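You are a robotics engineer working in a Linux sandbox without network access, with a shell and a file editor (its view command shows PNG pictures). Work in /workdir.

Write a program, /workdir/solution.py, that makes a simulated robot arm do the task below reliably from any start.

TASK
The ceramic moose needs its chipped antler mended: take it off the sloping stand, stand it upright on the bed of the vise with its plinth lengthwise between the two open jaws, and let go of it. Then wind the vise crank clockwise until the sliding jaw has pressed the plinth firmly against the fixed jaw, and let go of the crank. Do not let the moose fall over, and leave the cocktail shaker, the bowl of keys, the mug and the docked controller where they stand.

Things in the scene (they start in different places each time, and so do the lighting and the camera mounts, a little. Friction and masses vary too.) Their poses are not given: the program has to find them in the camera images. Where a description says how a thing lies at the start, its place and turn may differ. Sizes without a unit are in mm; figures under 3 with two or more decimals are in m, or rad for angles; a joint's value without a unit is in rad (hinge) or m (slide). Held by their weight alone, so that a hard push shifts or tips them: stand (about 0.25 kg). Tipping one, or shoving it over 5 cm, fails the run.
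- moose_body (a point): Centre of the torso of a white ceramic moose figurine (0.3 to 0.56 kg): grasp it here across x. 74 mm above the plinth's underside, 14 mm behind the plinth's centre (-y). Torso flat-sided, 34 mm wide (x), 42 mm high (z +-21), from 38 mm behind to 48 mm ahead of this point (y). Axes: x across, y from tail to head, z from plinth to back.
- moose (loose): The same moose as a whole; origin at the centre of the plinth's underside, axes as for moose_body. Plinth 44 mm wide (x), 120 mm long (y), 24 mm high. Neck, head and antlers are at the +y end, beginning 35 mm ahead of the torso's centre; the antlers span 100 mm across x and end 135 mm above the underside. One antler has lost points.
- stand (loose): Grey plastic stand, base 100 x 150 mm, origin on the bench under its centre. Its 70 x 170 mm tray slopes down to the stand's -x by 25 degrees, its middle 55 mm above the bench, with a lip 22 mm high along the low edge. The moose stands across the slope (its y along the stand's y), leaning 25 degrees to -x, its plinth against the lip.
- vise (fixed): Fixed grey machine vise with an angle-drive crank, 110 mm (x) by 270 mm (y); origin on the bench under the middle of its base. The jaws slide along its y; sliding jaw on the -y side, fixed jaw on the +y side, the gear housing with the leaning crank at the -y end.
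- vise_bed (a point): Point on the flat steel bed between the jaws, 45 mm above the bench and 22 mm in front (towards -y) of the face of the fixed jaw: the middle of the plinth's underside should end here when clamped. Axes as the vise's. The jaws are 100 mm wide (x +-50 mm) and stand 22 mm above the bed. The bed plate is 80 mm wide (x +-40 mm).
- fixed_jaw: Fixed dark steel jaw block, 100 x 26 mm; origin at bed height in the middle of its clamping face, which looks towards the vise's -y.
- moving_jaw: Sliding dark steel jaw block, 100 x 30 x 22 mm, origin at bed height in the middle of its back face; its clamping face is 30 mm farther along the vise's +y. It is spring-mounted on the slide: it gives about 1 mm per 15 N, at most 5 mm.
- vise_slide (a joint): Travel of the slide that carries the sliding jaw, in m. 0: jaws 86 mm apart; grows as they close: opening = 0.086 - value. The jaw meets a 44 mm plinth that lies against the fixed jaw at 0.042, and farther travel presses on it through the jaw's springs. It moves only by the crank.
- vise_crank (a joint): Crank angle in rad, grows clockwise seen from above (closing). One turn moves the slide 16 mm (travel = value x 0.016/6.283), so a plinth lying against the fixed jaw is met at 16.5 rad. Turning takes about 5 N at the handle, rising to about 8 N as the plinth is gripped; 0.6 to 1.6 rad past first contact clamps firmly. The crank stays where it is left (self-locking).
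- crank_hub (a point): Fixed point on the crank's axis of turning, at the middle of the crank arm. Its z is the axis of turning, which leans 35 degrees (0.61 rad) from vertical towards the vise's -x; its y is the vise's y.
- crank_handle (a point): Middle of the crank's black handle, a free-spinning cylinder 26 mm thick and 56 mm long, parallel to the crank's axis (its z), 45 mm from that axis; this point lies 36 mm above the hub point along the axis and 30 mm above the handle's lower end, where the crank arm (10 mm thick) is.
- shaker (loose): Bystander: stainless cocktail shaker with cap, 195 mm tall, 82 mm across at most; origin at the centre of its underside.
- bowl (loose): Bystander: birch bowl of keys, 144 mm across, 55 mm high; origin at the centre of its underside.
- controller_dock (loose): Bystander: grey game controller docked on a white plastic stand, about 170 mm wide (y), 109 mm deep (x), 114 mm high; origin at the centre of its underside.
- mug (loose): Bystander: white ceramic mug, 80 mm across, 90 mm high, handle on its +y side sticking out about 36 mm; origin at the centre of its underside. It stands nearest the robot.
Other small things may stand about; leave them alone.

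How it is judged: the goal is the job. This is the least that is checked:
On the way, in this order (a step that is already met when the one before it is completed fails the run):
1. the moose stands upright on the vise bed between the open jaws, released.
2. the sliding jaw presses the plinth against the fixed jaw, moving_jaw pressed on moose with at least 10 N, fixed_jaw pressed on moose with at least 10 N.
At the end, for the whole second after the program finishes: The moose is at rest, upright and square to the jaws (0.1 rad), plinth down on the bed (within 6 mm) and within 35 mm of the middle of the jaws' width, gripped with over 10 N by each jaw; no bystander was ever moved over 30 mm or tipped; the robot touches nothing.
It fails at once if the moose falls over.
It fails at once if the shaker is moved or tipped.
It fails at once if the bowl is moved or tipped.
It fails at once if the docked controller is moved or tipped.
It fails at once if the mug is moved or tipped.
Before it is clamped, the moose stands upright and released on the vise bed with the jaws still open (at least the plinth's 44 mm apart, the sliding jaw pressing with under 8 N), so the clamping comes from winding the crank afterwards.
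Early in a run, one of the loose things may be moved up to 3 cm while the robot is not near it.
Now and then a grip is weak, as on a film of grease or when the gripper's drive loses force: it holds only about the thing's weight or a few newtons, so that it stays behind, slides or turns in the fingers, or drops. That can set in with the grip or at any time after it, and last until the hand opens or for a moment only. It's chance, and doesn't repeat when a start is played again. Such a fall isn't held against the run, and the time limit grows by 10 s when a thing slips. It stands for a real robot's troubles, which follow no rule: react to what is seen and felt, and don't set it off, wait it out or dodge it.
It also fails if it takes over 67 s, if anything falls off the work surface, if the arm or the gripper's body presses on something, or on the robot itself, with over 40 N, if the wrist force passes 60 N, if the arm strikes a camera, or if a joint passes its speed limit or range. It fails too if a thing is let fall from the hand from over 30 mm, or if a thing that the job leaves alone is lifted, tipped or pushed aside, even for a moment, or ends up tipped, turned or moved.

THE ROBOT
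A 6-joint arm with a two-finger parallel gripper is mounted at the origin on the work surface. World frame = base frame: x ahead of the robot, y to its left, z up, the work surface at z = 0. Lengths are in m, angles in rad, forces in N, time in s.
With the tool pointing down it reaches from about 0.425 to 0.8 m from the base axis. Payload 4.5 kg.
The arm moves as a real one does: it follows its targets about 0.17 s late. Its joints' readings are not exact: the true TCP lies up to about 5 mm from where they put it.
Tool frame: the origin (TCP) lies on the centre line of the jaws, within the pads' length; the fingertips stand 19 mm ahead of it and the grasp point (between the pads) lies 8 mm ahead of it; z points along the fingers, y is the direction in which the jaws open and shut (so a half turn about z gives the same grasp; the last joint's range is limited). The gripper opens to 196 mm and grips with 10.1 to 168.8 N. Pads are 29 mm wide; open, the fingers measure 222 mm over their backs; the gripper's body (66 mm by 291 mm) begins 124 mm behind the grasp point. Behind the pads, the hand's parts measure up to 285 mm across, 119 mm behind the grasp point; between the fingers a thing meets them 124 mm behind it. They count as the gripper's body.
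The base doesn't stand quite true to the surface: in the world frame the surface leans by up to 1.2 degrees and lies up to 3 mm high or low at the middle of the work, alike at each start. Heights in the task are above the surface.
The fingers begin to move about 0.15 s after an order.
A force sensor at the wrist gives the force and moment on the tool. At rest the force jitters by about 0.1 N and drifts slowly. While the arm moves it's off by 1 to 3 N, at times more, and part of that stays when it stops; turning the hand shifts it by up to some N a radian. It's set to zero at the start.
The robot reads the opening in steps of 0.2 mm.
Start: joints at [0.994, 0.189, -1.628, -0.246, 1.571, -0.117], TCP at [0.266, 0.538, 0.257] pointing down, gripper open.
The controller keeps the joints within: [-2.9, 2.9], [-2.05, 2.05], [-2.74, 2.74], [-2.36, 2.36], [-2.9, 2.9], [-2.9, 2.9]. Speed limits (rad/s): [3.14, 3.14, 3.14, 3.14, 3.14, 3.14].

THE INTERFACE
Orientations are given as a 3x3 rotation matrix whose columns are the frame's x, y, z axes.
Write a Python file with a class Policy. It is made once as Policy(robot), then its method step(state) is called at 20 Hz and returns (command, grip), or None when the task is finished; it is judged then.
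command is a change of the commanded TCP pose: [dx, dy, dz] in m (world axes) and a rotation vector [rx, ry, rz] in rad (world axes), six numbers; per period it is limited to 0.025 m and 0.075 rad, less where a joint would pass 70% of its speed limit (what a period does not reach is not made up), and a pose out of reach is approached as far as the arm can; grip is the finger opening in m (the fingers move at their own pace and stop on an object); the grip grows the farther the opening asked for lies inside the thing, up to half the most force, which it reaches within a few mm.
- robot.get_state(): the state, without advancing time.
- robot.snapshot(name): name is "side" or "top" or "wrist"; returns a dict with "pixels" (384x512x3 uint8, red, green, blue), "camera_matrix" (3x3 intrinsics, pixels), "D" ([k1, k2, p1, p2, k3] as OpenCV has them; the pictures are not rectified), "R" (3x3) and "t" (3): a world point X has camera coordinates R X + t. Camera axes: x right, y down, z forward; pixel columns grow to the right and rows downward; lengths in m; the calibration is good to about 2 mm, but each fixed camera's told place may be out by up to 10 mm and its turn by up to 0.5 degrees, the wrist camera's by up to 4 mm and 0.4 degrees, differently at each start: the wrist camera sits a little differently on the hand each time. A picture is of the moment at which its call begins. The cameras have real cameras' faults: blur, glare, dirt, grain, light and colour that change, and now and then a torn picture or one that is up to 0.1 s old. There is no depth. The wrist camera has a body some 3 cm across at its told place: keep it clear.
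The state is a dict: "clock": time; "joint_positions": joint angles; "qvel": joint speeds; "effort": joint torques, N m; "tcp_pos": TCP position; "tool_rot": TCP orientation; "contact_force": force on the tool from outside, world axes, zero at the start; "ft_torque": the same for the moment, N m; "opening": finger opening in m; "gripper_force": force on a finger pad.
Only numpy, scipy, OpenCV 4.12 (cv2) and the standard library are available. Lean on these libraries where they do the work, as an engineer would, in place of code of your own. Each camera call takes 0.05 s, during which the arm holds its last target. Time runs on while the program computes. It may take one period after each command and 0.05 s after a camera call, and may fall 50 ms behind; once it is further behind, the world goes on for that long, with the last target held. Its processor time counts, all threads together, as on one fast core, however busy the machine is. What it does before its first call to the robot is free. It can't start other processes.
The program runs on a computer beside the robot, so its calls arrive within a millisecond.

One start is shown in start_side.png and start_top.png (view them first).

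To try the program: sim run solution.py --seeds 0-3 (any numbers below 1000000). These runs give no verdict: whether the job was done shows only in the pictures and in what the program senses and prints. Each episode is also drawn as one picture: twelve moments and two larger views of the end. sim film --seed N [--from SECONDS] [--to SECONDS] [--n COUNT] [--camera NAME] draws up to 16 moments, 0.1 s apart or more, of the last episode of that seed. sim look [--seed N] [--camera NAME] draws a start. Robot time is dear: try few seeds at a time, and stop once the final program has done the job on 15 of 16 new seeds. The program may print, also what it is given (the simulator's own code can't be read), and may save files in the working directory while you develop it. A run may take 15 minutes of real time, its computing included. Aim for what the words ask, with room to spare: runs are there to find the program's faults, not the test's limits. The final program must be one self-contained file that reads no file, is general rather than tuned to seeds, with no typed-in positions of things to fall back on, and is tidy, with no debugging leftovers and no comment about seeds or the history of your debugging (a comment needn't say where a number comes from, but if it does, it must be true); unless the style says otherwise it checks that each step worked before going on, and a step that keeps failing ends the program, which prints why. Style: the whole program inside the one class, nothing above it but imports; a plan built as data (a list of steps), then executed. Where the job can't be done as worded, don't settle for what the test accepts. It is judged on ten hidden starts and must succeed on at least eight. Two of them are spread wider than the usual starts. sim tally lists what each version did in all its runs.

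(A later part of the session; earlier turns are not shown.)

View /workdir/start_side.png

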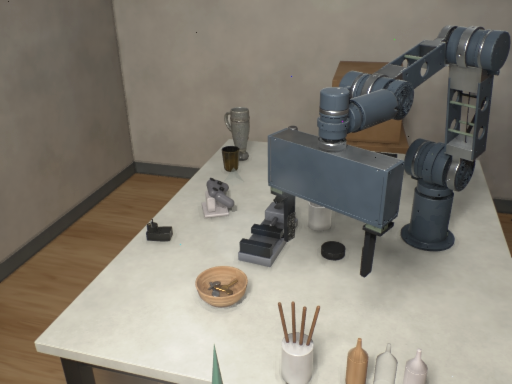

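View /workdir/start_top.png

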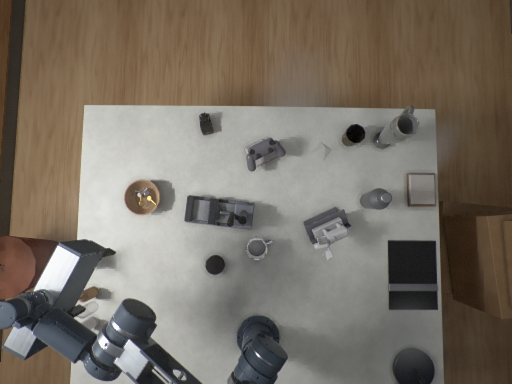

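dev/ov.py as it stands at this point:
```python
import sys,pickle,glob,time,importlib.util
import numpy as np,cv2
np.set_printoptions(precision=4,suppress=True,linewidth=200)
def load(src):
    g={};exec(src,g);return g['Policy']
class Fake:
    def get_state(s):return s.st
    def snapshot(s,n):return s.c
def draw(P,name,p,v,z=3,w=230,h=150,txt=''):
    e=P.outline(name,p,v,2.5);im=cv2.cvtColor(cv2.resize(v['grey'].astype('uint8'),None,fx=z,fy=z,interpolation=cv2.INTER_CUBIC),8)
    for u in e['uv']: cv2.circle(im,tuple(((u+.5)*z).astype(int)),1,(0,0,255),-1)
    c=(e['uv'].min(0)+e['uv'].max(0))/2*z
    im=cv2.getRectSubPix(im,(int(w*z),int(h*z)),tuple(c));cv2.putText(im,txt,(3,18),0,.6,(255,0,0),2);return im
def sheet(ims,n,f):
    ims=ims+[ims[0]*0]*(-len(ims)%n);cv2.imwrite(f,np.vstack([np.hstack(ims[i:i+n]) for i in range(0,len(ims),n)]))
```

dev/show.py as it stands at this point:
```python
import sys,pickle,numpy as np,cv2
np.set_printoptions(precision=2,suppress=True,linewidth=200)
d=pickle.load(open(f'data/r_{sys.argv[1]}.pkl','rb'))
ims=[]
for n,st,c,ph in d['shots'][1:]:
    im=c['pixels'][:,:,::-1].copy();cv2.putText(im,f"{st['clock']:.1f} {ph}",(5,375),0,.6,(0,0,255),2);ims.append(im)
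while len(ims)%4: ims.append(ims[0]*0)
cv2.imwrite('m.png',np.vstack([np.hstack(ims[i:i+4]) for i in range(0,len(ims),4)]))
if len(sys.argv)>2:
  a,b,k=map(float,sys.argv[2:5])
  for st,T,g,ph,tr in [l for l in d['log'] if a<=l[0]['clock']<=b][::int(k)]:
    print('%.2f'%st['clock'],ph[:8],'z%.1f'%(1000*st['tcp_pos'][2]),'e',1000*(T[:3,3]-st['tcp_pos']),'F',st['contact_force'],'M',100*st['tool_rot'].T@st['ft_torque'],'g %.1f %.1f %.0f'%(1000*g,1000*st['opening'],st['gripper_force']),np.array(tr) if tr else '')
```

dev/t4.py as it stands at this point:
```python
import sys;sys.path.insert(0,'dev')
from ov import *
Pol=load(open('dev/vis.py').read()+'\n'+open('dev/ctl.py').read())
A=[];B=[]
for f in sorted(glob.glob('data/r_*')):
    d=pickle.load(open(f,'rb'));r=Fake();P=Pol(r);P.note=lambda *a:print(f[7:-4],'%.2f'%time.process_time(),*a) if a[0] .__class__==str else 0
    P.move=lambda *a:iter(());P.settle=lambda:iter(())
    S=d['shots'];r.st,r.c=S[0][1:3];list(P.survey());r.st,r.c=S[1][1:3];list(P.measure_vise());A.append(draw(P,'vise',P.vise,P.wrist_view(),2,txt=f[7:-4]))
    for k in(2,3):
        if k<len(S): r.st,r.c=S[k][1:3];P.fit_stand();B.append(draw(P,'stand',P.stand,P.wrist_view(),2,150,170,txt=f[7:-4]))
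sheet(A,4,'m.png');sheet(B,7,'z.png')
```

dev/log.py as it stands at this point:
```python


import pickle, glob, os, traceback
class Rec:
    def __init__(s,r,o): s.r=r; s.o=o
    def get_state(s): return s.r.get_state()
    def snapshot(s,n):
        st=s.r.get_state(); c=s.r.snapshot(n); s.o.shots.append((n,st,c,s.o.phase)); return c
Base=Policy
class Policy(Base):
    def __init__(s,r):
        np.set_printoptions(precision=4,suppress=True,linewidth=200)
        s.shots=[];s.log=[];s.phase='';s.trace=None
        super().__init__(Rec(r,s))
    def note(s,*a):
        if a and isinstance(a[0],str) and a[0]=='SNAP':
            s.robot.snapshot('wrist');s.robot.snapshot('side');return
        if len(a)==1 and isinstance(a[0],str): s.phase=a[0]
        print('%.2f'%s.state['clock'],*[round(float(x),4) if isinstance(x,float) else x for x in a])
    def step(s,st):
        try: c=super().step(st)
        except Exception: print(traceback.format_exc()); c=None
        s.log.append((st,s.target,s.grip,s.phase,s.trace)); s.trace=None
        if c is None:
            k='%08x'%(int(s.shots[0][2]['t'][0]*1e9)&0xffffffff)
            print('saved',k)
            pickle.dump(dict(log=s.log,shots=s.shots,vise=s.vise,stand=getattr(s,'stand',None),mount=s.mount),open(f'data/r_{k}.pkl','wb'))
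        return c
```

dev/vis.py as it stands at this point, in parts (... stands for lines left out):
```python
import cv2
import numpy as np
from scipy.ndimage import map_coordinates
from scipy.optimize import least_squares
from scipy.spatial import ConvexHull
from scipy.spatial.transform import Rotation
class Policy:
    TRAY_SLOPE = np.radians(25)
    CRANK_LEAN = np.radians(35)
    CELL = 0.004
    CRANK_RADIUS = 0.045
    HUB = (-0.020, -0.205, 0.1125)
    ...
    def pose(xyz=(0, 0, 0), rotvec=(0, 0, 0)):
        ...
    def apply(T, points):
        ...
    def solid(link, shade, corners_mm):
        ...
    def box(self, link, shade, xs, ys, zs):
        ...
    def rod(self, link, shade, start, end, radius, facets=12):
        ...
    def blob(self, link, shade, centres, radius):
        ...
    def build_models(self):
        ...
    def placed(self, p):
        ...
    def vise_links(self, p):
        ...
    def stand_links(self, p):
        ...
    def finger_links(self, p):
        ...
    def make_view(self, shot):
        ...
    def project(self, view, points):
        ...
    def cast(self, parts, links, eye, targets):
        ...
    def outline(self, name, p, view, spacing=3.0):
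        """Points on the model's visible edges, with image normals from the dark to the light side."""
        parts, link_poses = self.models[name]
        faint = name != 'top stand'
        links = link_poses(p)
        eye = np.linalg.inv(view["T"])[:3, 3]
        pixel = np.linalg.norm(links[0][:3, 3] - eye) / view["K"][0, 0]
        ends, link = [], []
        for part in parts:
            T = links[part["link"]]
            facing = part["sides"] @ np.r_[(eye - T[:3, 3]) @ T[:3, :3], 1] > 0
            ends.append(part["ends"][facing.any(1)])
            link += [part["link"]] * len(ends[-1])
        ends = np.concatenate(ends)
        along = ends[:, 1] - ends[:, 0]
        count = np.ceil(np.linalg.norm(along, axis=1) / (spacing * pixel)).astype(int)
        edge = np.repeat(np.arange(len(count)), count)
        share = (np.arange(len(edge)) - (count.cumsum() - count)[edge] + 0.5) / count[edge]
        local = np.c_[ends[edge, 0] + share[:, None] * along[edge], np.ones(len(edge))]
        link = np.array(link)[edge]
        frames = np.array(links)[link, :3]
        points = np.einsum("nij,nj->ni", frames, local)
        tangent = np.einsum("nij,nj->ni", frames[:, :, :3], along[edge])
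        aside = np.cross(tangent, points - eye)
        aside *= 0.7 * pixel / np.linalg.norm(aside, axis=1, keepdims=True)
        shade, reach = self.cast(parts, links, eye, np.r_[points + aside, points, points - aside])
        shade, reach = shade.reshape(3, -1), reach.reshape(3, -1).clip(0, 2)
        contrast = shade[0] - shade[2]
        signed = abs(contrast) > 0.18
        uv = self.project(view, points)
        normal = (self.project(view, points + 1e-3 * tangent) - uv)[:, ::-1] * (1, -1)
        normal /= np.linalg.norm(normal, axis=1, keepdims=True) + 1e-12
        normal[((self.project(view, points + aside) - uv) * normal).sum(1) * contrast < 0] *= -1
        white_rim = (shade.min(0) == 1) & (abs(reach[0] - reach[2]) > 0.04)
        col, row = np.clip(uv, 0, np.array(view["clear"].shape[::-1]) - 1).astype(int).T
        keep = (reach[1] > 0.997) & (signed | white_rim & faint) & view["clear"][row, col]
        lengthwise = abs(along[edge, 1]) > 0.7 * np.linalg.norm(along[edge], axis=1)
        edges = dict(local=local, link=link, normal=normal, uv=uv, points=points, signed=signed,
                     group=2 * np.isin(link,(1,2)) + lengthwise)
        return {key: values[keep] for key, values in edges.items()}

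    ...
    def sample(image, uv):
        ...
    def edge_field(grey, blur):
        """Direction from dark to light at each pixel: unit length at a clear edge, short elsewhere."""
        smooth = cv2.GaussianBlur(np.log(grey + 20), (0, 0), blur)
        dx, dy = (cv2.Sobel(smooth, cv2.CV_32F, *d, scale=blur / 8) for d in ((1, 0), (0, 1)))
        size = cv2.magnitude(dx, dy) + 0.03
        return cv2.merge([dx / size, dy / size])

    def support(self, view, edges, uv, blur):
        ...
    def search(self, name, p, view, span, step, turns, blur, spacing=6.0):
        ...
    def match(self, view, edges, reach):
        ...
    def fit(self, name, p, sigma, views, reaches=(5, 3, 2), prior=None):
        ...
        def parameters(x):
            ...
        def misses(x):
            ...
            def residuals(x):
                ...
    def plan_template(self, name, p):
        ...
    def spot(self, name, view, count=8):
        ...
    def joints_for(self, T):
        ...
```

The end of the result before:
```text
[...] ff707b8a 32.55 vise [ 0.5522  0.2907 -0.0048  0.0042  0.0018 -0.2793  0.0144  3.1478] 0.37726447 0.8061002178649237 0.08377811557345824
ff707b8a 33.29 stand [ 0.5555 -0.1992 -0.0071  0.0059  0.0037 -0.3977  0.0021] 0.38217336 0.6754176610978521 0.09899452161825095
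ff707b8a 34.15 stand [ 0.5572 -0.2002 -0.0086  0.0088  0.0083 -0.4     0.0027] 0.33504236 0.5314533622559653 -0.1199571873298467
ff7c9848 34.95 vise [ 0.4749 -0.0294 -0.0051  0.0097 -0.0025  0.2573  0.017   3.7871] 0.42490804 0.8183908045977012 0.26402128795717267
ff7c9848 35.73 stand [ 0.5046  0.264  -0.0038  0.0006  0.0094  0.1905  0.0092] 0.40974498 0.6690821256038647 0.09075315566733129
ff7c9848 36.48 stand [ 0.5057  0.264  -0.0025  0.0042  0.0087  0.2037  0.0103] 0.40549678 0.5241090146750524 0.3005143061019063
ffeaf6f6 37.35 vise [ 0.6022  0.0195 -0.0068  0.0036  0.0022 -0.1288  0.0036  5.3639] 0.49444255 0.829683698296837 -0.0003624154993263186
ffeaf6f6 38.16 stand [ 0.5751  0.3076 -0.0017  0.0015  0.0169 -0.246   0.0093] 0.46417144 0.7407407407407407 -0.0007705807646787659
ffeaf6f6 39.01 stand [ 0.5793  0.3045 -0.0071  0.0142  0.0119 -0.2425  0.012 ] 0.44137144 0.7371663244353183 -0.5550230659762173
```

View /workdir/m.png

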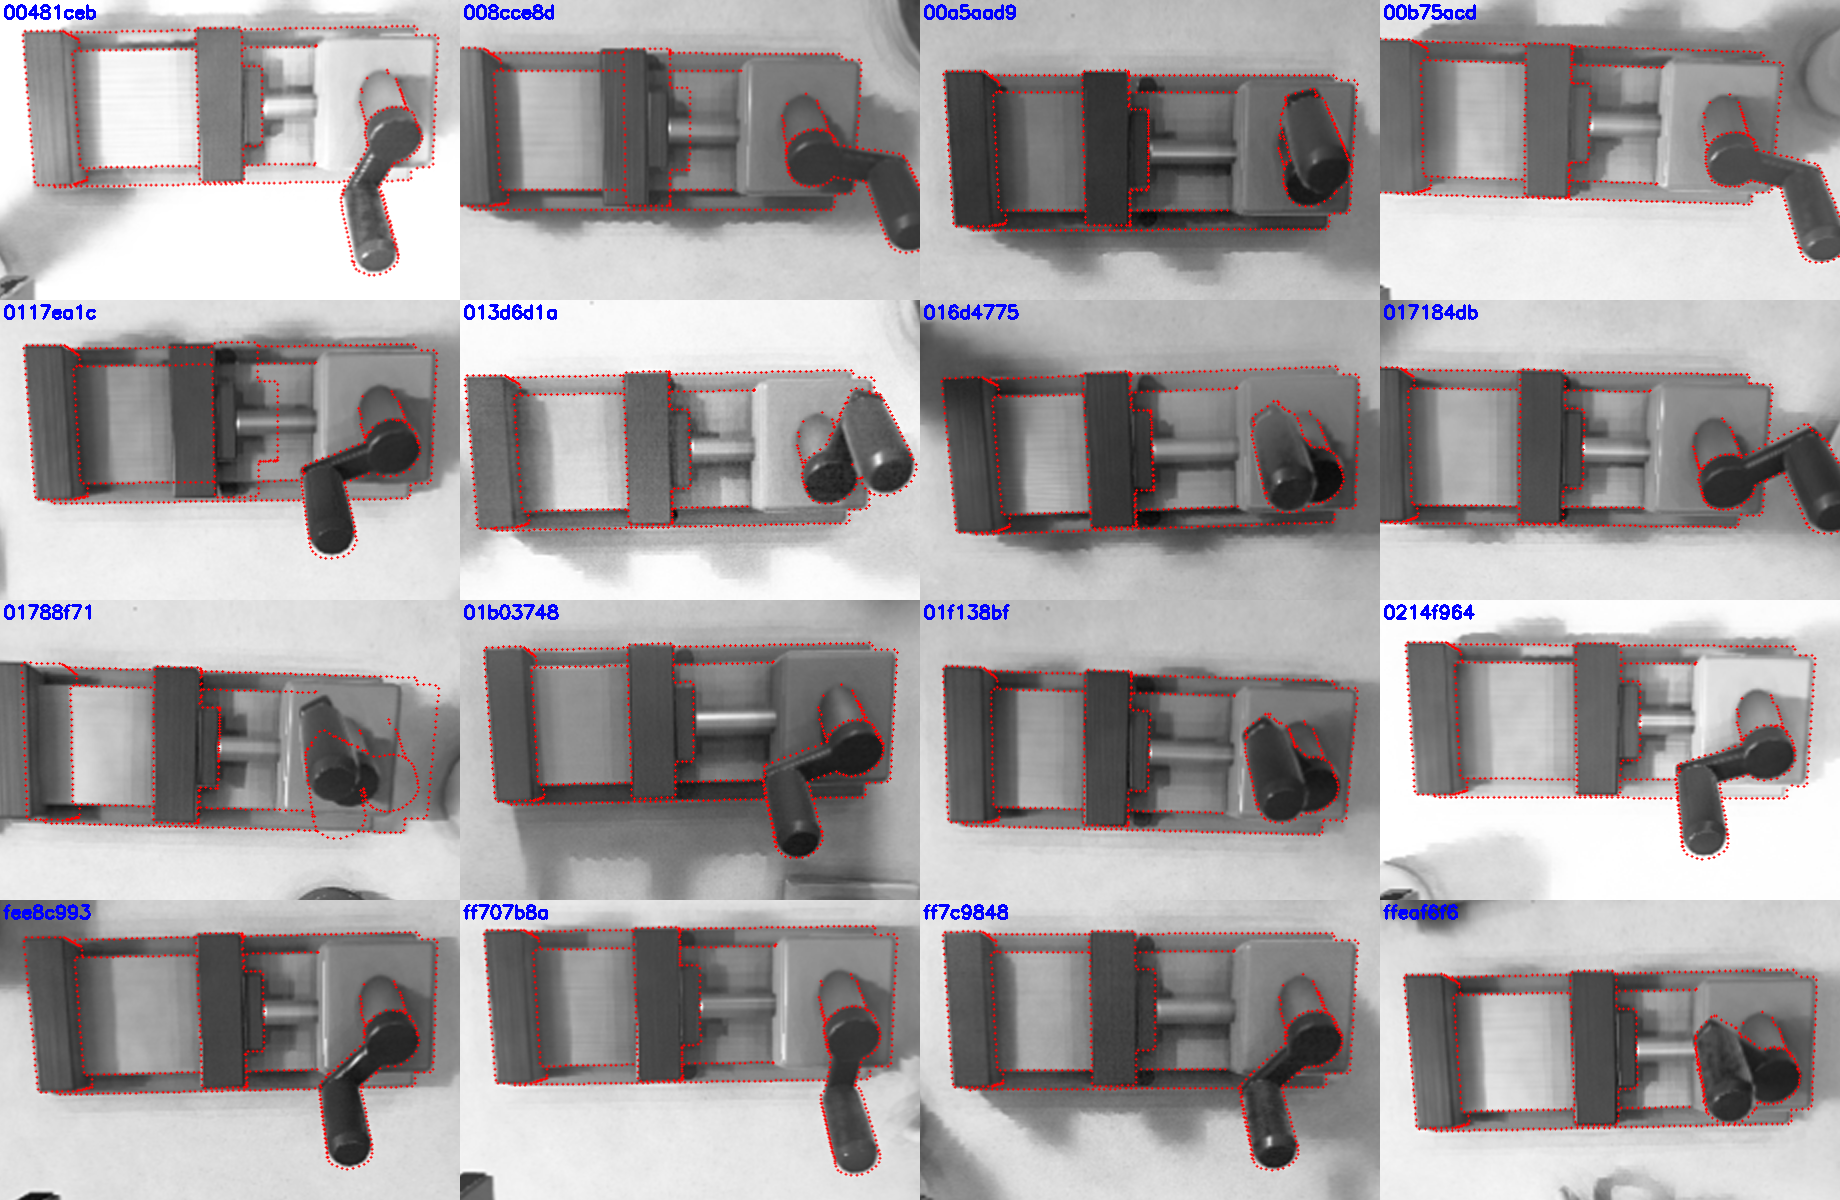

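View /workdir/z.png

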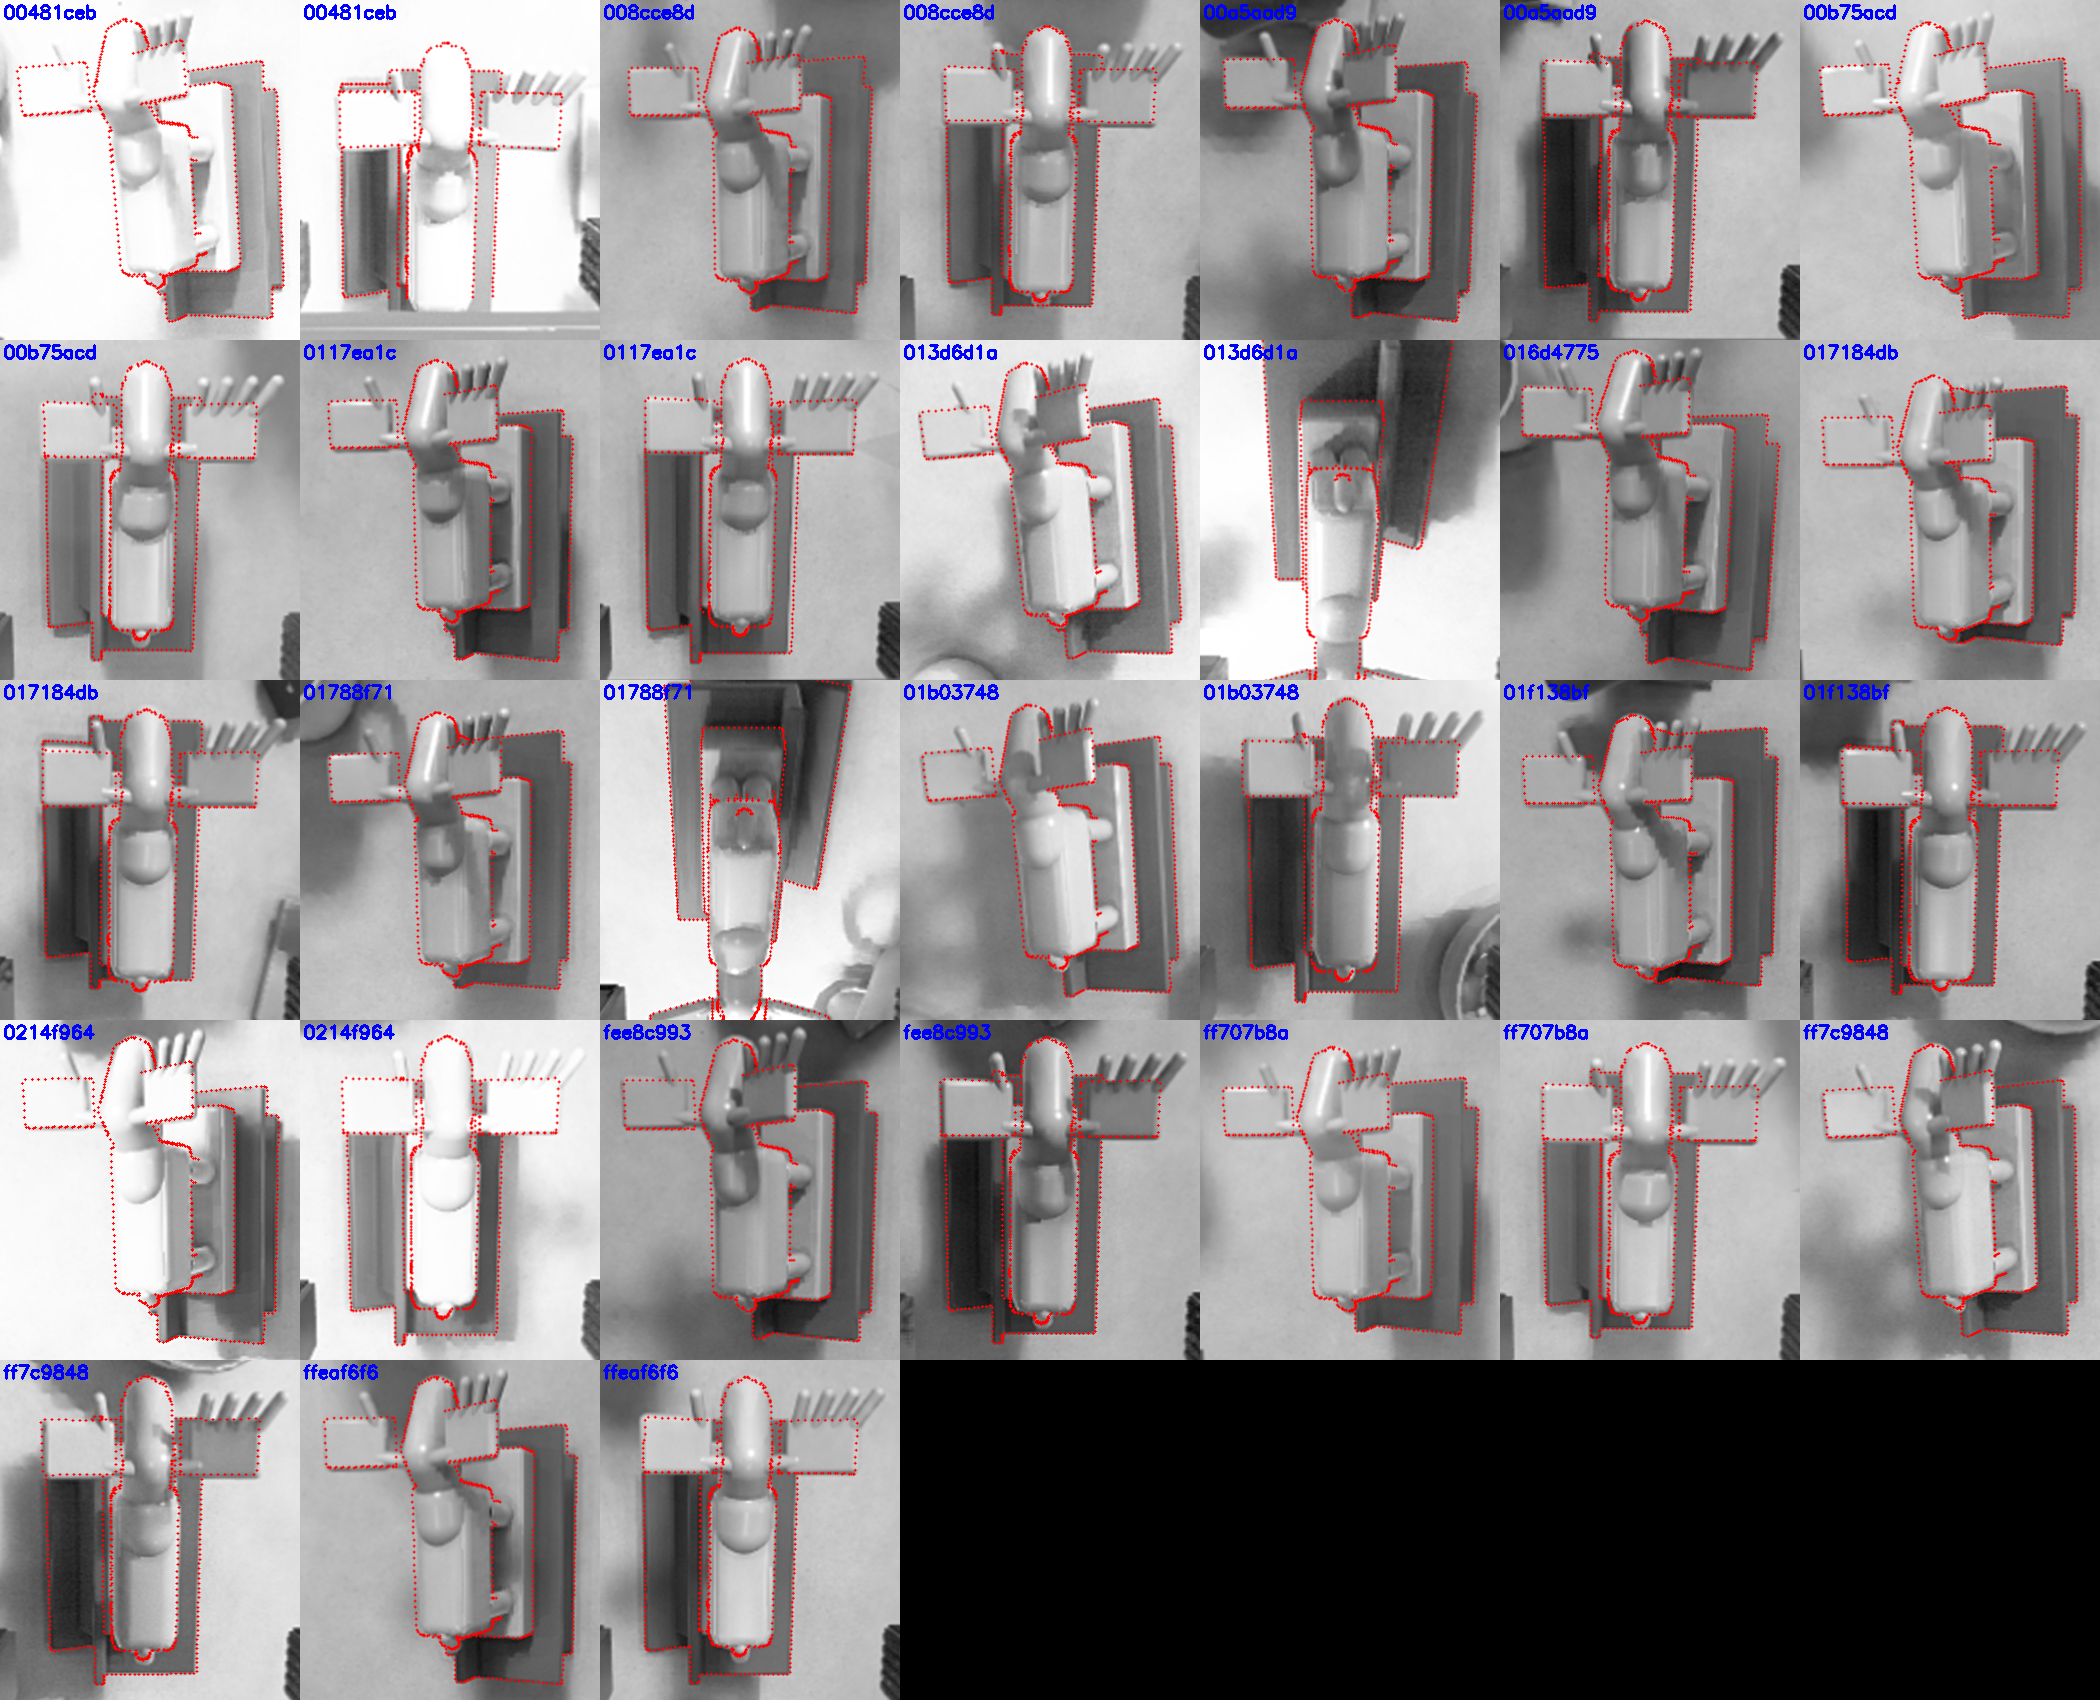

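```bash
cd /workdir; cat > dev/t5.py <<'E'
import sys;sys.path.insert(0,'dev')
from ov import *
Pol=load(open('dev/vis.py').read()+'\n'+open('dev/ctl.py').read())
def like(P,name,p,view):
    parts,lp=P.models[name];e=P.outline(name,p,view,6)
    lo,hi=e['uv'].min(0)-6,e['uv'].max(0)+6
    u,v=np.meshgrid(np.arange(lo[0],hi[0],3),np.arange(lo[1],hi[1],3));uv=np.dstack([u,v])
    Ti=np.linalg.inv(view['T']);rays=np.c_[uv.reshape(-1,2),np.ones(u.size)]@np.linalg.inv(view['K']).T
    sh=P.cast(parts,lp(p),Ti[:3,3],P.apply(Ti,rays))[0]
    return np.corrcoef(sh,np.log(P.sample(view['grey'],uv).ravel()+20))[0,1]
for k in('008cce8d','0117ea1c','01788f71','00b75acd'):
    d=pickle.load(open(f'data/r_{k}.pkl','rb'));r=Fake();P=Pol(r);P.note=lambda *a:None
    S=d['shots'];r.st,r.c=S[0][1:3];list(P.survey());r.st,r.c=S[1][1:3];v=P.wrist_view();print(k)
    for s in np.arange(0,.033,.004):
        p=P.vise.copy();p[6]=s
        q,sc=P.search('frame',p,v,.036,.004,np.arange(-.12,.13,.06),2.)
        f,met=P.fit('frame',q,[0.01, 0.01, 0.004, 0.01, 0.01, 0.05, 0.005, 0.0],[v],(6,3));e=P.outline('frame',f,v)
        print(q[[0,1,5,6]],'%.2f %.2f'%(sc,like(P,'frame',q,v)),f[[0,1,5,6]],'%.2f %.2f %.2f'%(met,P.support(v,e,e['uv'][None],1.)[0],like(P,'frame',f,v)),np.bincount(e['group']))
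E
OMP_NUM_THREADS=1 python3 dev/t5.py
```

```text
008cce8d
[0.5737 0.277  0.15   0.    ] 0.36 0.64 [ 0.5737  0.2807  0.1529 -0.0033] 0.68 0.29 0.59 [124 190  66  23]
[0.5737 0.281  0.15   0.004 ] 0.35 0.60 [0.5736 0.2807 0.1534 0.0106] 0.73 0.27 0.59 [124 190  77  23]
[0.5737 0.277  0.15   0.008 ] 0.35 0.65 [0.5736 0.2807 0.1531 0.0104] 0.72 0.28 0.59 [124 190  77  23]
[0.5737 0.277  0.15   0.012 ] 0.33 0.64 [0.5736 0.2807 0.1531 0.0108] 0.72 0.26 0.59 [124 190  77  23]
[0.5737 0.273  0.15   0.016 ] 0.32 0.64 [0.5736 0.2806 0.1532 0.0108] 0.69 0.27 0.59 [124 190  77  23]
[0.5737 0.269  0.15   0.02  ] 0.32 0.64 [0.5763 0.2653 0.1508 0.0255] 0.50 0.21 0.58 [124 191  80  23]
[0.5737 0.265  0.15   0.024 ] 0.31 0.62 [0.5763 0.2647 0.1504 0.0261] 0.50 0.21 0.59 [124 191  81  23]
[0.5737 0.261  0.15   0.028 ] 0.31 0.59 [0.5763 0.2644 0.1501 0.0264] 0.48 0.21 0.59 [124 191  81  23]
[0.5777 0.257  0.15   0.032 ] 0.30 0.52 [0.5776 0.257  0.151  0.0342] 0.49 0.20 0.49 [126 191  78  23]
0117ea1c
[ 0.6168  0.2223 -0.3     0.    ] 0.41 0.65 [ 0.6168  0.2276 -0.2852 -0.0083] 0.49 0.32 0.64 [124 191  47  23]
[ 0.6168  0.2223 -0.3     0.004 ] 0.37 0.67 [ 0.6168  0.2278 -0.2855 -0.0081] 0.50 0.32 0.64 [124 191  47  23]
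[ 0.6168  0.2223 -0.3     0.008 ] 0.37 0.68 [ 0.6169  0.2286 -0.2867  0.0007] 0.54 0.30 0.69 [124 191  47  23]
[ 0.6168  0.2223 -0.3     0.012 ] 0.35 0.69 [ 0.6169  0.2287 -0.2873  0.0063] 0.54 0.29 0.70 [124 192  47  23]
[ 0.6168  0.2263 -0.3     0.016 ] 0.40 0.69 [ 0.6176  0.2306 -0.2875  0.0174] 0.73 0.30 0.66 [124 191  67  23]
[ 0.6168  0.2223 -0.3     0.02  ] 0.39 0.68 [ 0.6169  0.2291 -0.2874  0.0188] 0.58 0.29 0.67 [124 191  67  23]
[ 0.6128  0.2063 -0.3     0.024 ] 0.36 0.55 [ 0.6108  0.2073 -0.2896  0.022 ] 0.44 0.26 0.55 [121 191  47  23]
[ 0.6128  0.2183 -0.3     0.028 ] 0.36 0.62 [ 0.6152  0.2215 -0.2899  0.0262] 0.58 0.27 0.66 [124 189  78  23]
[ 0.6168  0.2263 -0.3     0.032 ] 0.36 0.61 [ 0.6176  0.2306 -0.2877  0.0271] 0.65 0.32 0.59 [124 192  78  23]
01788f71
[ 0.4803  0.338  -0.3     0.    ] 0.37 0.63 [ 0.4847  0.3376 -0.3229  0.0033] 0.73 0.31 0.70 [125 191  78  23]
[ 0.4803  0.334  -0.3     0.004 ] 0.39 0.69 [ 0.4846  0.3375 -0.3227  0.0034] 0.72 0.32 0.70 [125 191  78  23]
[ 0.4803  0.33   -0.3     0.008 ] 0.37 0.69 [ 0.4826  0.3318 -0.3222  0.0095] 0.59 0.33 0.73 [125 192  62  20]
[ 0.4822  0.3277 -0.36    0.012 ] 0.37 0.71 [ 0.4822  0.331  -0.3219  0.0109] 0.60 0.31 0.73 [125 192  62  20]
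[ 0.4763  0.322  -0.3     0.016 ] 0.36 0.68 [ 0.4777  0.3165 -0.3229  0.0255] 0.61 0.34 0.67 [124 191  83  20]
[ 0.4763  0.318  -0.3     0.02  ] 0.38 0.65 [ 0.4777  0.3163 -0.3235  0.0258] 0.60 0.34 0.67 [124 191  83  20]
[ 0.4781  0.3158 -0.36    0.024 ] 0.38 0.67 [ 0.4778  0.3162 -0.3243  0.0259] 0.61 0.34 0.66 [124 191  83  20]
[ 0.4723  0.314  -0.3     0.028 ] 0.35 0.56 [ 0.4777  0.3162 -0.3236  0.026 ] 0.61 0.34 0.67 [124 191  83  20]
[ 0.4763  0.322  -0.3     0.032 ] 0.31 0.59 [ 0.4777  0.3164 -0.323   0.0398] 0.55 0.29 0.56 [124 191  74  20]
00b75acd
[0.6584 0.2643 0.2    0.    ] 0.29 0.61 [ 0.654   0.2688  0.2233 -0.0019] 0.71 0.28 0.64 [126 193  42  20]
[0.6521 0.263  0.26   0.004 ] 0.29 0.57 [ 0.654   0.2687  0.2237 -0.0015] 0.69 0.28 0.64 [126 193  42  20]
[0.6544 0.2683 0.2    0.008 ] 0.32 0.58 [0.654  0.2688 0.2236 0.0113] 0.73 0.30 0.64 [126 190  62  20]
[0.6522 0.2631 0.26   0.012 ] 0.32 0.57 [0.6539 0.2687 0.2237 0.0114] 0.72 0.30 0.64 [126 190  62  20]
[0.6522 0.2631 0.26   0.016 ] 0.29 0.56 [0.6539 0.2687 0.2238 0.0117] 0.72 0.29 0.63 [126 190  62  20]
[0.6584 0.2563 0.2    0.02  ] 0.29 0.55 [0.6573 0.2542 0.2242 0.0258] 0.53 0.23 0.55 [126 192  83  20]
[0.6584 0.2523 0.2    0.024 ] 0.29 0.51 [0.6576 0.2531 0.2239 0.027 ] 0.52 0.23 0.55 [126 194  83  20]
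[0.6563 0.2511 0.26   0.028 ] 0.30 0.49 [0.659  0.2452 0.2268 0.0348] 0.59 0.24 0.50 [126 192  83  20]
[0.6564 0.2431 0.26   0.032 ] 0.30 0.43 [0.6591 0.2447 0.2271 0.0356] 0.57 0.23 0.50 [126 192  83  20]
```

```bash
cd /workdir; python3 - <<'E'
s=open('dev/vis.py').read()
s=s.replace('''        lengthwise = abs(''','''        cell = (uv / (0.6 * spacing)).round() @ (1, 1000) + 1e6 * (2 * normal).round() @ (1, 10)
        keep = np.flatnonzero(keep)[np.unique(cell[keep], return_index=True)[1]]
        lengthwise = abs(''')
s=s.replace("size = cv2.magnitude(dx, dy) + 0.03","size = cv2.magnitude(dx, dy) + Policy.SOFT").replace("    CELL =","    SOFT = 0.03\n    CELL =")
open('dev/vis.py','w').write(s)
E
cat > dev/t5.py <<'E'
import sys;sys.path.insert(0,'dev')
from ov import *
Pol=load(open('dev/vis.py').read()+'\n'+open('dev/ctl.py').read())
truth={'008cce8d':.0108,'0117ea1c':.0174,'01788f71':.0036,'00b75acd':.0115}
for f in sorted(glob.glob('data/r_*')):
    d=pickle.load(open(f,'rb'));r=Fake();P=Pol(r);P.note=lambda *a:None;Pol.SOFT=.03
    S=d['shots'];r.st,r.c=S[0][1:3];list(P.survey());r.st,r.c=S[1][1:3];v=P.wrist_view();H=[]
    for s in np.arange(0,.033,.004):
        p=P.vise.copy();p[6]=s
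        q,sc=P.search('frame',p,v,.036,.004,np.arange(-.12,.13,.06),2.)
        q,met=P.fit('frame',q,[0.01, 0.01, 0.004, 0.01, 0.01, 0.05, 0.005, 0.0],[v],(6,3))
        if any(np.abs(q-h)[[0,1,6]].max()<.002 for h in H): continue
        q[7]=P.scan('crank',q,7,np.arange(0,6.28,.15),v)
        q,met=P.fit('vise',q,[0.01, 0.01, 0.004, 0.01, 0.01, 0.05, 0.005, 0.2],[v],(4,2));H.append(q)
    print(f)
    for q in H:
        e=P.outline('vise',q,v,2);out=[]
        dl=np.log(P.sample(v['grey'],(e['uv']+2*e['normal'])[None])[0]+10)-np.log(P.sample(v['grey'],(e['uv']-2*e['normal'])[None])[0]+10)
        e['group']=np.where(e['link']==2,4,e['group'])
        g=np.array([np.clip(dl[e['group']==k],-.5,.5).mean() for k in range(5)])
        print('  ',q[[0,1,6,7]],g.round(2),'%.3f'%g.mean())
E
OMP_NUM_THREADS=1 python3 dev/t5.py
```

```text
data/r_00481ceb.pkl
   [0.6034 0.3781 0.     3.4606] [0.21 0.2  0.24 0.32 0.37] 0.267
   [0.6003 0.3677 0.0104 3.6826] [0.11 0.18 0.24 0.31 0.24] 0.217
   [0.5982 0.3613 0.0168 3.8808] [0.09 0.17 0.23 0.33 0.17] 0.198
   [0.596  0.3557 0.0232 4.4117] [0.07 0.16 0.23 0.32 0.09] 0.177
   [0.594  0.35   0.0292 3.956 ] [0.07 0.14 0.23 0.32 0.04] 0.160
data/r_008cce8d.pkl
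   [ 0.5735  0.2809 -0.0036  1.7198] [0.32 0.28 0.11 0.24 0.37] 0.262
   [0.5735 0.2809 0.0111 1.721 ] [0.32 0.3  0.09 0.17 0.37] 0.246
   [0.5751 0.2727 0.0191 1.9155] [0.09 0.27 0.1  0.18 0.2 ] 0.168
   [0.5766 0.2651 0.0264 5.0684] [0.14 0.25 0.11 0.17 0.1 ] 0.155
   [0.5779 0.2571 0.0344 5.4437] [0.12 0.24 0.1  0.15 0.16] 0.155
data/r_00a5aad9.pkl
   [ 0.4975 -0.0397 -0.0056  6.0057] [0.32 0.36 0.05 0.26 0.31] 0.261
   [ 0.4974 -0.0396  0.0035  6.0038] [0.32 0.37 0.09 0.28 0.31] 0.275
   [ 0.4973 -0.0396  0.0223  6.0045] [0.32 0.38 0.21 0.33 0.32] 0.314
   [ 0.4972 -0.0396  0.0225  5.9951] [0.32 0.38 0.21 0.33 0.32] 0.313
data/r_00b75acd.pkl
   [ 0.6538  0.2692 -0.0022  1.8078] [0.25 0.27 0.07 0.33 0.36] 0.255
   [0.6538 0.2691 0.0112 1.811 ] [0.25 0.28 0.11 0.25 0.36] 0.250
   [0.6567 0.257  0.0233 2.1114] [0.08 0.27 0.11 0.24 0.19] 0.177
   [0.6582 0.2502 0.0301 5.5212] [0.07 0.25 0.14 0.25 0.17] 0.176
   [0.659  0.2453 0.035  5.428 ] [0.1  0.24 0.11 0.24 0.14] 0.167
data/r_0117ea1c.pkl
   [ 0.6176  0.2307 -0.0102  4.35  ] [0.25 0.3  0.17 0.29 0.36] 0.274
   [ 0.6175  0.2305 -0.0019  4.2625] [0.25 0.31 0.11 0.41 0.38] 0.291
   [0.6175 0.2308 0.0042 4.2709] [0.25 0.31 0.1  0.37 0.4 ] 0.287
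   [0.6175 0.2308 0.0173 4.265 ] [0.25 0.33 0.16 0.28 0.4 ] 0.282
   [0.6175 0.2308 0.0173 4.2713] [0.24 0.34 0.16 0.26 0.4 ] 0.279
   [0.6175 0.2308 0.0174 4.2685] [0.25 0.34 0.16 0.25 0.39] 0.274
   [0.615  0.2215 0.0262 4.3656] [0.15 0.31 0.16 0.32 0.16] 0.220
   [0.6175 0.2308 0.0271 4.2721] [0.24 0.34 0.14 0.26 0.4 ] 0.277
data/r_013d6d1a.pkl
   [ 0.3903 -0.189   0.0078  0.2422] [0.3  0.33 0.08 0.35 0.41] 0.293
   [ 0.3903 -0.1889  0.008   0.2325] [0.29 0.33 0.14 0.35 0.4 ] 0.303
   [ 0.3949 -0.2023  0.0216  6.1892] [0.11 0.29 0.08 0.35 0.25] 0.217
   [ 0.3979 -0.2114  0.031   6.0184] [0.16 0.28 0.08 0.35 0.18] 0.211
   [ 0.3968 -0.2139  0.0326  5.8885] [0.15 0.26 0.14 0.35 0.17] 0.215
data/r_016d4775.pkl
   [ 0.4249  0.4143  0.0045 -0.0324] [0.06 0.25 0.21 0.28 0.26] 0.213
   [0.4297 0.3987 0.0028 5.6366] [0.25 0.27 0.14 0.36 0.25] 0.255
   [0.4297 0.3988 0.0064 5.6338] [0.25 0.27 0.14 0.37 0.25] 0.257
   [0.4297 0.3987 0.0208 5.6372] [0.26 0.28 0.2  0.29 0.25] 0.257
   [0.4346 0.3853 0.035  5.2542] [0.16 0.25 0.21 0.28 0.19] 0.218
   [0.4356 0.3825 0.0378 5.1957] [0.15 0.24 0.2  0.27 0.17] 0.209
data/r_017184db.pkl
   [ 0.6009 -0.1296  0.0083  0.9362] [0.32 0.37 0.32 0.37 0.35] 0.346
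   [ 0.6009 -0.1296  0.0187  0.9357] [0.32 0.36 0.05 0.28 0.36] 0.274
   [ 0.5974 -0.1536  0.0321  6.2302] [0.12 0.3  0.3  0.37 0.11] 0.240
data/r_01788f71.pkl
   [0.4845 0.3375 0.0035 5.7837] [0.14 0.42 0.17 0.28 0.27] 0.258
   [0.4847 0.3375 0.0038 5.7658] [0.16 0.42 0.18 0.29 0.26] 0.262
   [0.4818 0.3291 0.0126 5.5636] [0.11 0.41 0.18 0.33 0.17] 0.241
   [0.4777 0.3161 0.026  5.2119] [0.26 0.39 0.16 0.33 0.12] 0.253
   [0.4771 0.3143 0.0282 5.1273] [0.25 0.39 0.15 0.31 0.09] 0.236
data/r_01b03748.pkl
   [ 0.5058 -0.2208 -0.0104  4.2955] [0.43 0.36 0.18 0.3  0.25] 0.305
   [ 0.5058 -0.2207  0.004   4.298 ] [0.43 0.38 0.05 0.31 0.25] 0.284
   [ 0.5058 -0.2207  0.0185  4.297 ] [0.43 0.39 0.13 0.24 0.25] 0.289
   [ 0.5058 -0.2207  0.029   4.2976] [0.43 0.39 0.08 0.23 0.25] 0.277
data/r_01f138bf.pkl
   [ 0.6076  0.033  -0.0076  5.4919] [0.3  0.34 0.1  0.3  0.35] 0.277
   [0.6076 0.0329 0.0047 5.5087] [0.29 0.35 0.13 0.39 0.34] 0.302
   [0.6075 0.033  0.0201 5.5053] [0.29 0.37 0.21 0.29 0.34] 0.300
   [0.6055 0.0154 0.0374 5.1881] [0.18 0.34 0.18 0.3  0.12] 0.223
data/r_0214f964.pkl
   [ 0.4954 -0.0948  0.0004  4.3352] [0.3  0.22 0.26 0.35 0.43] 0.312
   [ 0.4954 -0.0948  0.0011  4.3363] [0.3  0.21 0.24 0.32 0.43] 0.301
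   [ 0.4954 -0.0948  0.0013  4.3905] [0.3  0.21 0.24 0.32 0.42] 0.299
   [ 0.4954 -0.0948  0.0104  4.3362] [0.3  0.22 0.07 0.21 0.43] 0.245
   [ 0.4988 -0.1183  0.0248  5.4299] [0.11 0.15 0.24 0.35 0.14] 0.198
data/r_fee8c993.pkl
   [ 0.6041 -0.0622 -0.0004  3.8416] [0.35 0.45 0.31 0.39 0.41] 0.384
   [ 0.6041 -0.0621 -0.0003  3.8495] [0.36 0.45 0.3  0.4  0.4 ] 0.382
   [ 0.6046 -0.071   0.0079  4.1267] [0.1  0.44 0.28 0.4  0.29] 0.303
   [ 0.6048 -0.0868  0.0238  5.4337] [0.19 0.39 0.29 0.4  0.13] 0.281
   [ 0.6047 -0.0869  0.0339  5.4283] [0.19 0.38 0.08 0.34 0.13] 0.225
data/r_ff707b8a.pkl
   [0.5522 0.2907 0.0032 3.1462] [0.26 0.34 0.07 0.39 0.39] 0.289
   [0.5522 0.2907 0.0141 3.1472] [0.26 0.35 0.16 0.37 0.39] 0.306
   [0.5489 0.2795 0.0256 3.4535] [0.12 0.34 0.17 0.34 0.29] 0.251
   [0.5471 0.2724 0.0328 3.6188] [0.1  0.32 0.17 0.29 0.23] 0.223
   [0.546  0.2682 0.0371 3.7483] [0.14 0.31 0.16 0.32 0.22] 0.229
data/r_ff7c9848.pkl
   [ 0.475  -0.0292  0.004   3.8042] [0.32 0.35 0.1  0.35 0.39] 0.304
   [ 0.475  -0.0292  0.0172  3.8071] [0.32 0.37 0.17 0.33 0.39] 0.316
   [ 0.4792 -0.0449  0.0328  5.5184] [0.14 0.31 0.16 0.33 0.12] 0.213
data/r_ffeaf6f6.pkl
   [0.6022 0.0196 0.0035 5.3577] [0.33 0.4  0.3  0.37 0.33] 0.349
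   [0.5999 0.0012 0.0224 5.5493] [0.16 0.37 0.29 0.37 0.19] 0.275
   [ 0.599  -0.0044  0.0279  5.4371] [0.1  0.36 0.28 0.36 0.17] 0.256
```

```bash
cd /workdir; cat > dev/t6.py <<'E'
import sys;sys.path.insert(0,'dev')
from ov import *
Pol=load(open('dev/vis.py').read()+'\n'+open('dev/ctl.py').read())
d=pickle.load(open('data/r_008cce8d.pkl','rb'));r=Fake();P=Pol(r);P.note=lambda *a:None
r.st,r.c=d['shots'][1][1:3];v=P.wrist_view();q=d['vise']
e=P.outline('vise',q,v,3)
dl=np.log(P.sample(v['grey'],(e['uv']+2*e['normal'])[None])[0]+10)-np.log(P.sample(v['grey'],(e['uv']-2*e['normal'])[None])[0]+10)
k=e['link']==1
for y,z in np.unique(e['local'][k][:,1:3].round(4),axis=0):
    m=k&(abs(e['local'][:,1]-y)<1e-4)&(abs(e['local'][:,2]-z)<1e-4)
    if m.sum()>2:print(y,z,m.sum(),e['normal'][m].mean(0),dl[m].mean(),e['uv'][m].mean(0))
print(v['grey'][100:105,222:275].mean(0).round())
E
python3 dev/t6.py
```

```text
-0.129 0.045 11 [ 1.     -0.0021] -0.020711249 [259.1267 109.9832]
-0.129 0.065 3 [ 1.     -0.0021] -0.20296097 [259.0384  97.8677]
-0.116 0.045 9 [ 1.     -0.0079] -0.113380484 [249.7772 111.874 ]
-0.116 0.067 5 [ 1.     -0.0082] -0.26021194 [249.0699  93.3871]
-0.086 0.067 21 [-0.9998  0.0222] 0.36432642 [226.4191 108.5414]
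[145. 139. 136. 130. 115. 114.  81.  88.  82.  82.  85.  94.  80.  86.  82.  88.  85.  83.  82.  84.  82.  81.  80.  82.  83.  80.  61.  66.  98.  74.  74.  78.  78.  82.  75.  77.  73.  51.  69.
  66.  67.  68.  68.  71.  70.  69.  69.  75.  86. 101. 106. 107. 111.]
```

```bash
cd /workdir; cat > dev/t7.py <<'E'
import sys,pickle,numpy as np
np.set_printoptions(precision=1,suppress=True,linewidth=250)
for k in sys.argv[1:]:
    d=pickle.load(open(f'data/r_{k}.pkl','rb'));T=np.array([l[4] for l in d['log'] if l[4]])
    a=T[:,0];print(k,'a0 %.2f'%a[0],'centre',T[-1,4:],'max rad/ax',abs(T[:,[1,3]]).max(0))
    e=np.arange(a[-1]-6,a[-1]+.01,.25)
    print(e[1:]);print(np.array([-T[(a>x)&(a<=y),2].mean() for x,y in zip(e,e[1:])]))
E
python3 dev/t7.py 00481ceb 01788f71 ffeaf6f6 013d6d1a 0117ea1c; python3 dev/show.py 0117ea1c 31.6 33.4 2 | cut -c1-200
cat > dev/t8.py <<'E'
import sys;sys.path.insert(0,'dev')
from ov import *
Pol=load(open('dev/vis.py').read()+'\n'+open('dev/ctl.py').read())
d=pickle.load(open('data/r_016d4775.pkl','rb'));P=Pol(None);P.vise=d['vise'];P.moose=P.stand_links(d['stand'])[0]
for side in(1,-1):
  for b in(.5,.6,.7,.8):
    w=P.route(side,b);print(side,b,P.joint_margin(list(w.values())))
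    if b==.6:
      for k,T in w.items():print('  ',k,P.joints_for(T))
E
python3 dev/t8.py
```

```text
00481ceb a0 -0.04 centre [-0.3 -0.6  0.1 44.5] max rad/ax [ 7.6 11.5]
[11.8 12.1 12.3 12.6 12.8 13.1 13.3 13.6 13.8 14.1 14.3 14.6 14.8 15.1 15.3 15.6 15.8 16.1 16.3 16.6 16.8 17.1 17.3 17.6]
[4.9 4.6 4.7 4.8 5.2 5.2 5.4 5.1 5.2 5.  5.2 5.3 5.3 4.9 5.1 5.3 4.3 4.6 4.4 4.2 5.1 5.6 6.1 6.7]
01788f71 a0 1.49 centre [-0.2 -0.7  0.6 44.9] max rad/ax [ 7.3 13.7]
[11.8 12.1 12.3 12.6 12.8 13.1 13.3 13.6 13.8 14.1 14.3 14.6 14.8 15.1 15.3 15.6 15.8 16.1 16.3 16.6 16.8 17.1 17.3 17.6]
[4.6 5.  5.3 6.  5.6 5.1 5.3 5.3 5.4 5.4 5.6 5.5 5.3 5.2 4.8 4.9 4.6 5.4 5.8 6.3 6.1 7.  7.5 9.2]
ffeaf6f6 a0 1.42 centre [ 1.6 -2.4 -0.5 45. ] max rad/ax [10.6 11. ]
[11.8 12.1 12.3 12.6 12.8 13.1 13.3 13.6 13.8 14.1 14.3 14.6 14.8 15.1 15.3 15.6 15.8 16.1 16.3 16.6 16.8 17.1 17.3 17.6]
[4.4 5.  4.9 5.1 4.8 5.5 5.2 5.1 5.3 5.2 4.6 4.8 5.1 5.3 4.9 5.  4.7 4.7 5.  5.3 6.1 6.6 6.9 7.6]
013d6d1a a0 2.95 centre [-1.1 -1.3  0.5 45.3] max rad/ax [18.5 13.4]
[11.8 12.1 12.3 12.6 12.8 13.1 13.3 13.6 13.8 14.1 14.3 14.6 14.8 15.1 15.3 15.6 15.8 16.1 16.3 16.6 16.8 17.1 17.3 17.6]
[4.6 5.  4.8 4.9 4.8 5.  5.5 5.3 5.2 5.6 5.9 5.5 5.4 5.5 5.1 4.8 5.3 4.8 4.6 4.6 5.3 5.7 6.3 7. ]
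0117ea1c a0 -4.11 centre [-0.6 -0.2  1.7 44.6] max rad/ax [ 5.8 24.7]
[2.4 2.6 2.9 3.1 3.4 3.6 3.9 4.1 4.4 4.6 4.9 5.1 5.4 5.6 5.9 6.1 6.4 6.6 6.9 7.1 7.4 7.6 7.9 8.1]
[ 5.   5.1  5.4  5.3  5.4  4.8  4.8  5.3  5.7  5.2  5.   4.9  4.6  5.3  5.4  5.8  6.3  6.7  7.7  7.9  8.7 13.8 21.6 30.3]
31.63 wind z136.1 e [-9.89  7.56 -8.37] F [4.29 0.21 5.57] M [ 55.14 130.4  -22.27] g 18.0 24.2 84 [ 6.23 -1.52 -6.4   2.22 -0.64 -0.46  0.25 44.63]
31.73 wind z132.4 e [-8.64  9.27 -7.81] F [ 3.82 -1.1   5.05] M [ 13.77 135.32 -19.11] g 18.0 24.2 84 [ 6.38 -1.03 -6.17  1.85 -0.63 -0.43  0.29 44.62]
31.83 wind z129.0 e [-7.3  10.93 -7.2 ] F [ 4.94 -1.97  4.92] M [ -7.17 155.88 -18.94] g 18.0 24.2 84 [ 6.53 -1.91 -7.08  0.99 -0.62 -0.4   0.31 44.62]
31.93 wind z125.8 e [-5.77 12.41 -6.46] F [ 4.98 -3.35  4.58] M [-30.1  166.31 -17.9 ] g 18.0 24.2 84 [ 6.68 -1.92 -7.6   0.47 -0.6  -0.37  0.31 44.61]
32.03 wind z123.1 e [-4.07 13.74 -5.7 ] F [ 6.72 -4.61  1.87] M [-57.84 213.88 -15.68] g 18.0 24.2 84 [ 6.83 -2.53 -7.83 -2.9  -0.57 -0.34  0.28 44.6 ]
32.13 wind z120.9 e [-2.14 15.01 -5.09] F [10.28 -6.67 -5.36] M [-83.98 321.22 -13.73] g 18.0 24.2 84 [  6.98  -2.3   -7.67 -11.12  -0.54  -0.3    0.08  44.59]
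32.23 wind z118.7 e [-0.1  15.8  -3.96] F [ 6.96 -7.8  -2.49] M [-129.55  235.25  -12.82] g 18.0 24.2 84 [ 7.13 -1.71 -8.59 -7.12 -0.5  -0.28 -0.08 44.58]
32.33 wind z116.9 e [ 1.92 16.11 -2.54] F [ 1.8  -7.54  1.59] M [-174.22   96.96  -11.98] g 18.0 24.2 84 [ 7.28 -0.83 -8.63 -0.9  -0.48 -0.27 -0.13 44.58]
32.43 wind z115.5 e [ 3.96 16.16 -0.93] F [-1.67 -9.3   6.29] M [-247.62   48.86   -8.51] g 18.0 24.2 84 [  7.43  -1.73 -11.06   4.59  -0.46  -0.27  -0.07  44.57]
32.53 wind z114.8 e [ 5.95 16.91  0.75] F [-11.21 -13.29  10.82] M [-416.67 -148.58   -1.84] g 18.0 24.2 84 [  7.58   1.81 -16.64  12.91  -0.47  -0.27   0.15  44.58]
32.63 wind z114.4 e [ 7.99 17.19  2.7 ] F [-18.45 -16.17  14.81] M [-563.02 -313.07    6.29] g 18.0 24.2 84 [  7.73   2.6  -21.49  19.7   -0.52  -0.27   0.51  44.59]
32.73 wind z114.5 e [10.16 17.12  4.8 ] F [-23.52 -19.26  15.55] M [-692.42 -434.6    12.64] g 18.0 24.2 84 [  7.88   2.4  -26.31  22.6   -0.57  -0.27   0.95  44.59]
32.83 wind z114.9 e [12.41 16.69  7.01] F [-29.17 -22.12  14.31] M [-803.8  -546.11   18.06] g 18.0 24.2 84 [  8.03   2.73 -31.62  24.23  -0.62  -0.26   1.43  44.61]
32.93 wind z115.7 e [12.28 14.18  7.71] F [-34.44 -24.78  11.5 ] M [-895.59 -659.67   22.65] g 18.0 24.2 84 
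33.03 wind z116.7 e [ 9.74 10.46  6.71] F [-37.49 -25.2    9.24] M [-956.98 -751.     27.09] g 18.0 24.2 84 
33.13 wind z117.2 e [8.45 8.83 6.19] F [-39.49 -26.14   8.99] M [-997.13 -793.34   29.04] g 18.0 24.2 84 
33.23 wind z117.4 e [8.04 8.32 6.03] F [-40.42 -26.83   9.34] M [-1012.55  -806.52    30.27] g 18.0 24.2 84 
33.33 wind z117.5 e [7.91 8.18 5.97] F [-40.75 -26.84   9.33] M [-1015.93  -811.53    29.96] g 18.0 24.2 84 
1 0.5 -0.018377813046583036
1 0.6 0.05413917296505444
   peek [-1.0271 -0.2323 -2.3615 -0.2802  2.2436 -2.6872]
   ready [-0.9632 -0.3382 -2.4323 -0.2951  2.2597 -2.6076]
   grasp [-0.7848  0.0425 -2.6859 -1.0793  2.287  -2.3763]
   lifted [-0.7848 -0.4612 -2.1843 -0.0741  2.287  -2.3763]
   over [ 0.6842 -0.0046 -2.2915 -1.2892  1.3757  0.2907]
   place [ 0.6842  0.7143 -2.4671 -2.1837  1.3757  0.2907]
   clear [ 0.7366  0.2933 -2.6067 -1.8929  1.3475  0.3358]
1 0.7 -0.07802602124367075
1 0.8 -0.3244531038374241
-1 0.5 -0.018377813046583036
-1 0.6 -0.2103947288687481
   peek [-0.9448 -0.4867 -2.4008 -0.13    2.2637  0.5573]
   ready [-0.9632 -0.3382 -2.4323 -0.2951  2.2597  0.534 ]
   grasp [-0.7848  0.0425 -2.6859 -1.0793  2.287   0.7653]
   lifted [-0.7848 -0.4612 -2.1843 -0.0741  2.287   0.7653]
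   over [ 0.5304  0.8741 -0.0896  1.1965  1.6795  0.1619]
   place [ 0.5304  0.693  -1.0997  0.3674  1.6795  0.1619]
   clear [ 0.5165  0.9049 -0.4347  0.8218  1.6718  0.1503]
-1 0.7 -inf
-1 0.8 -inf
```

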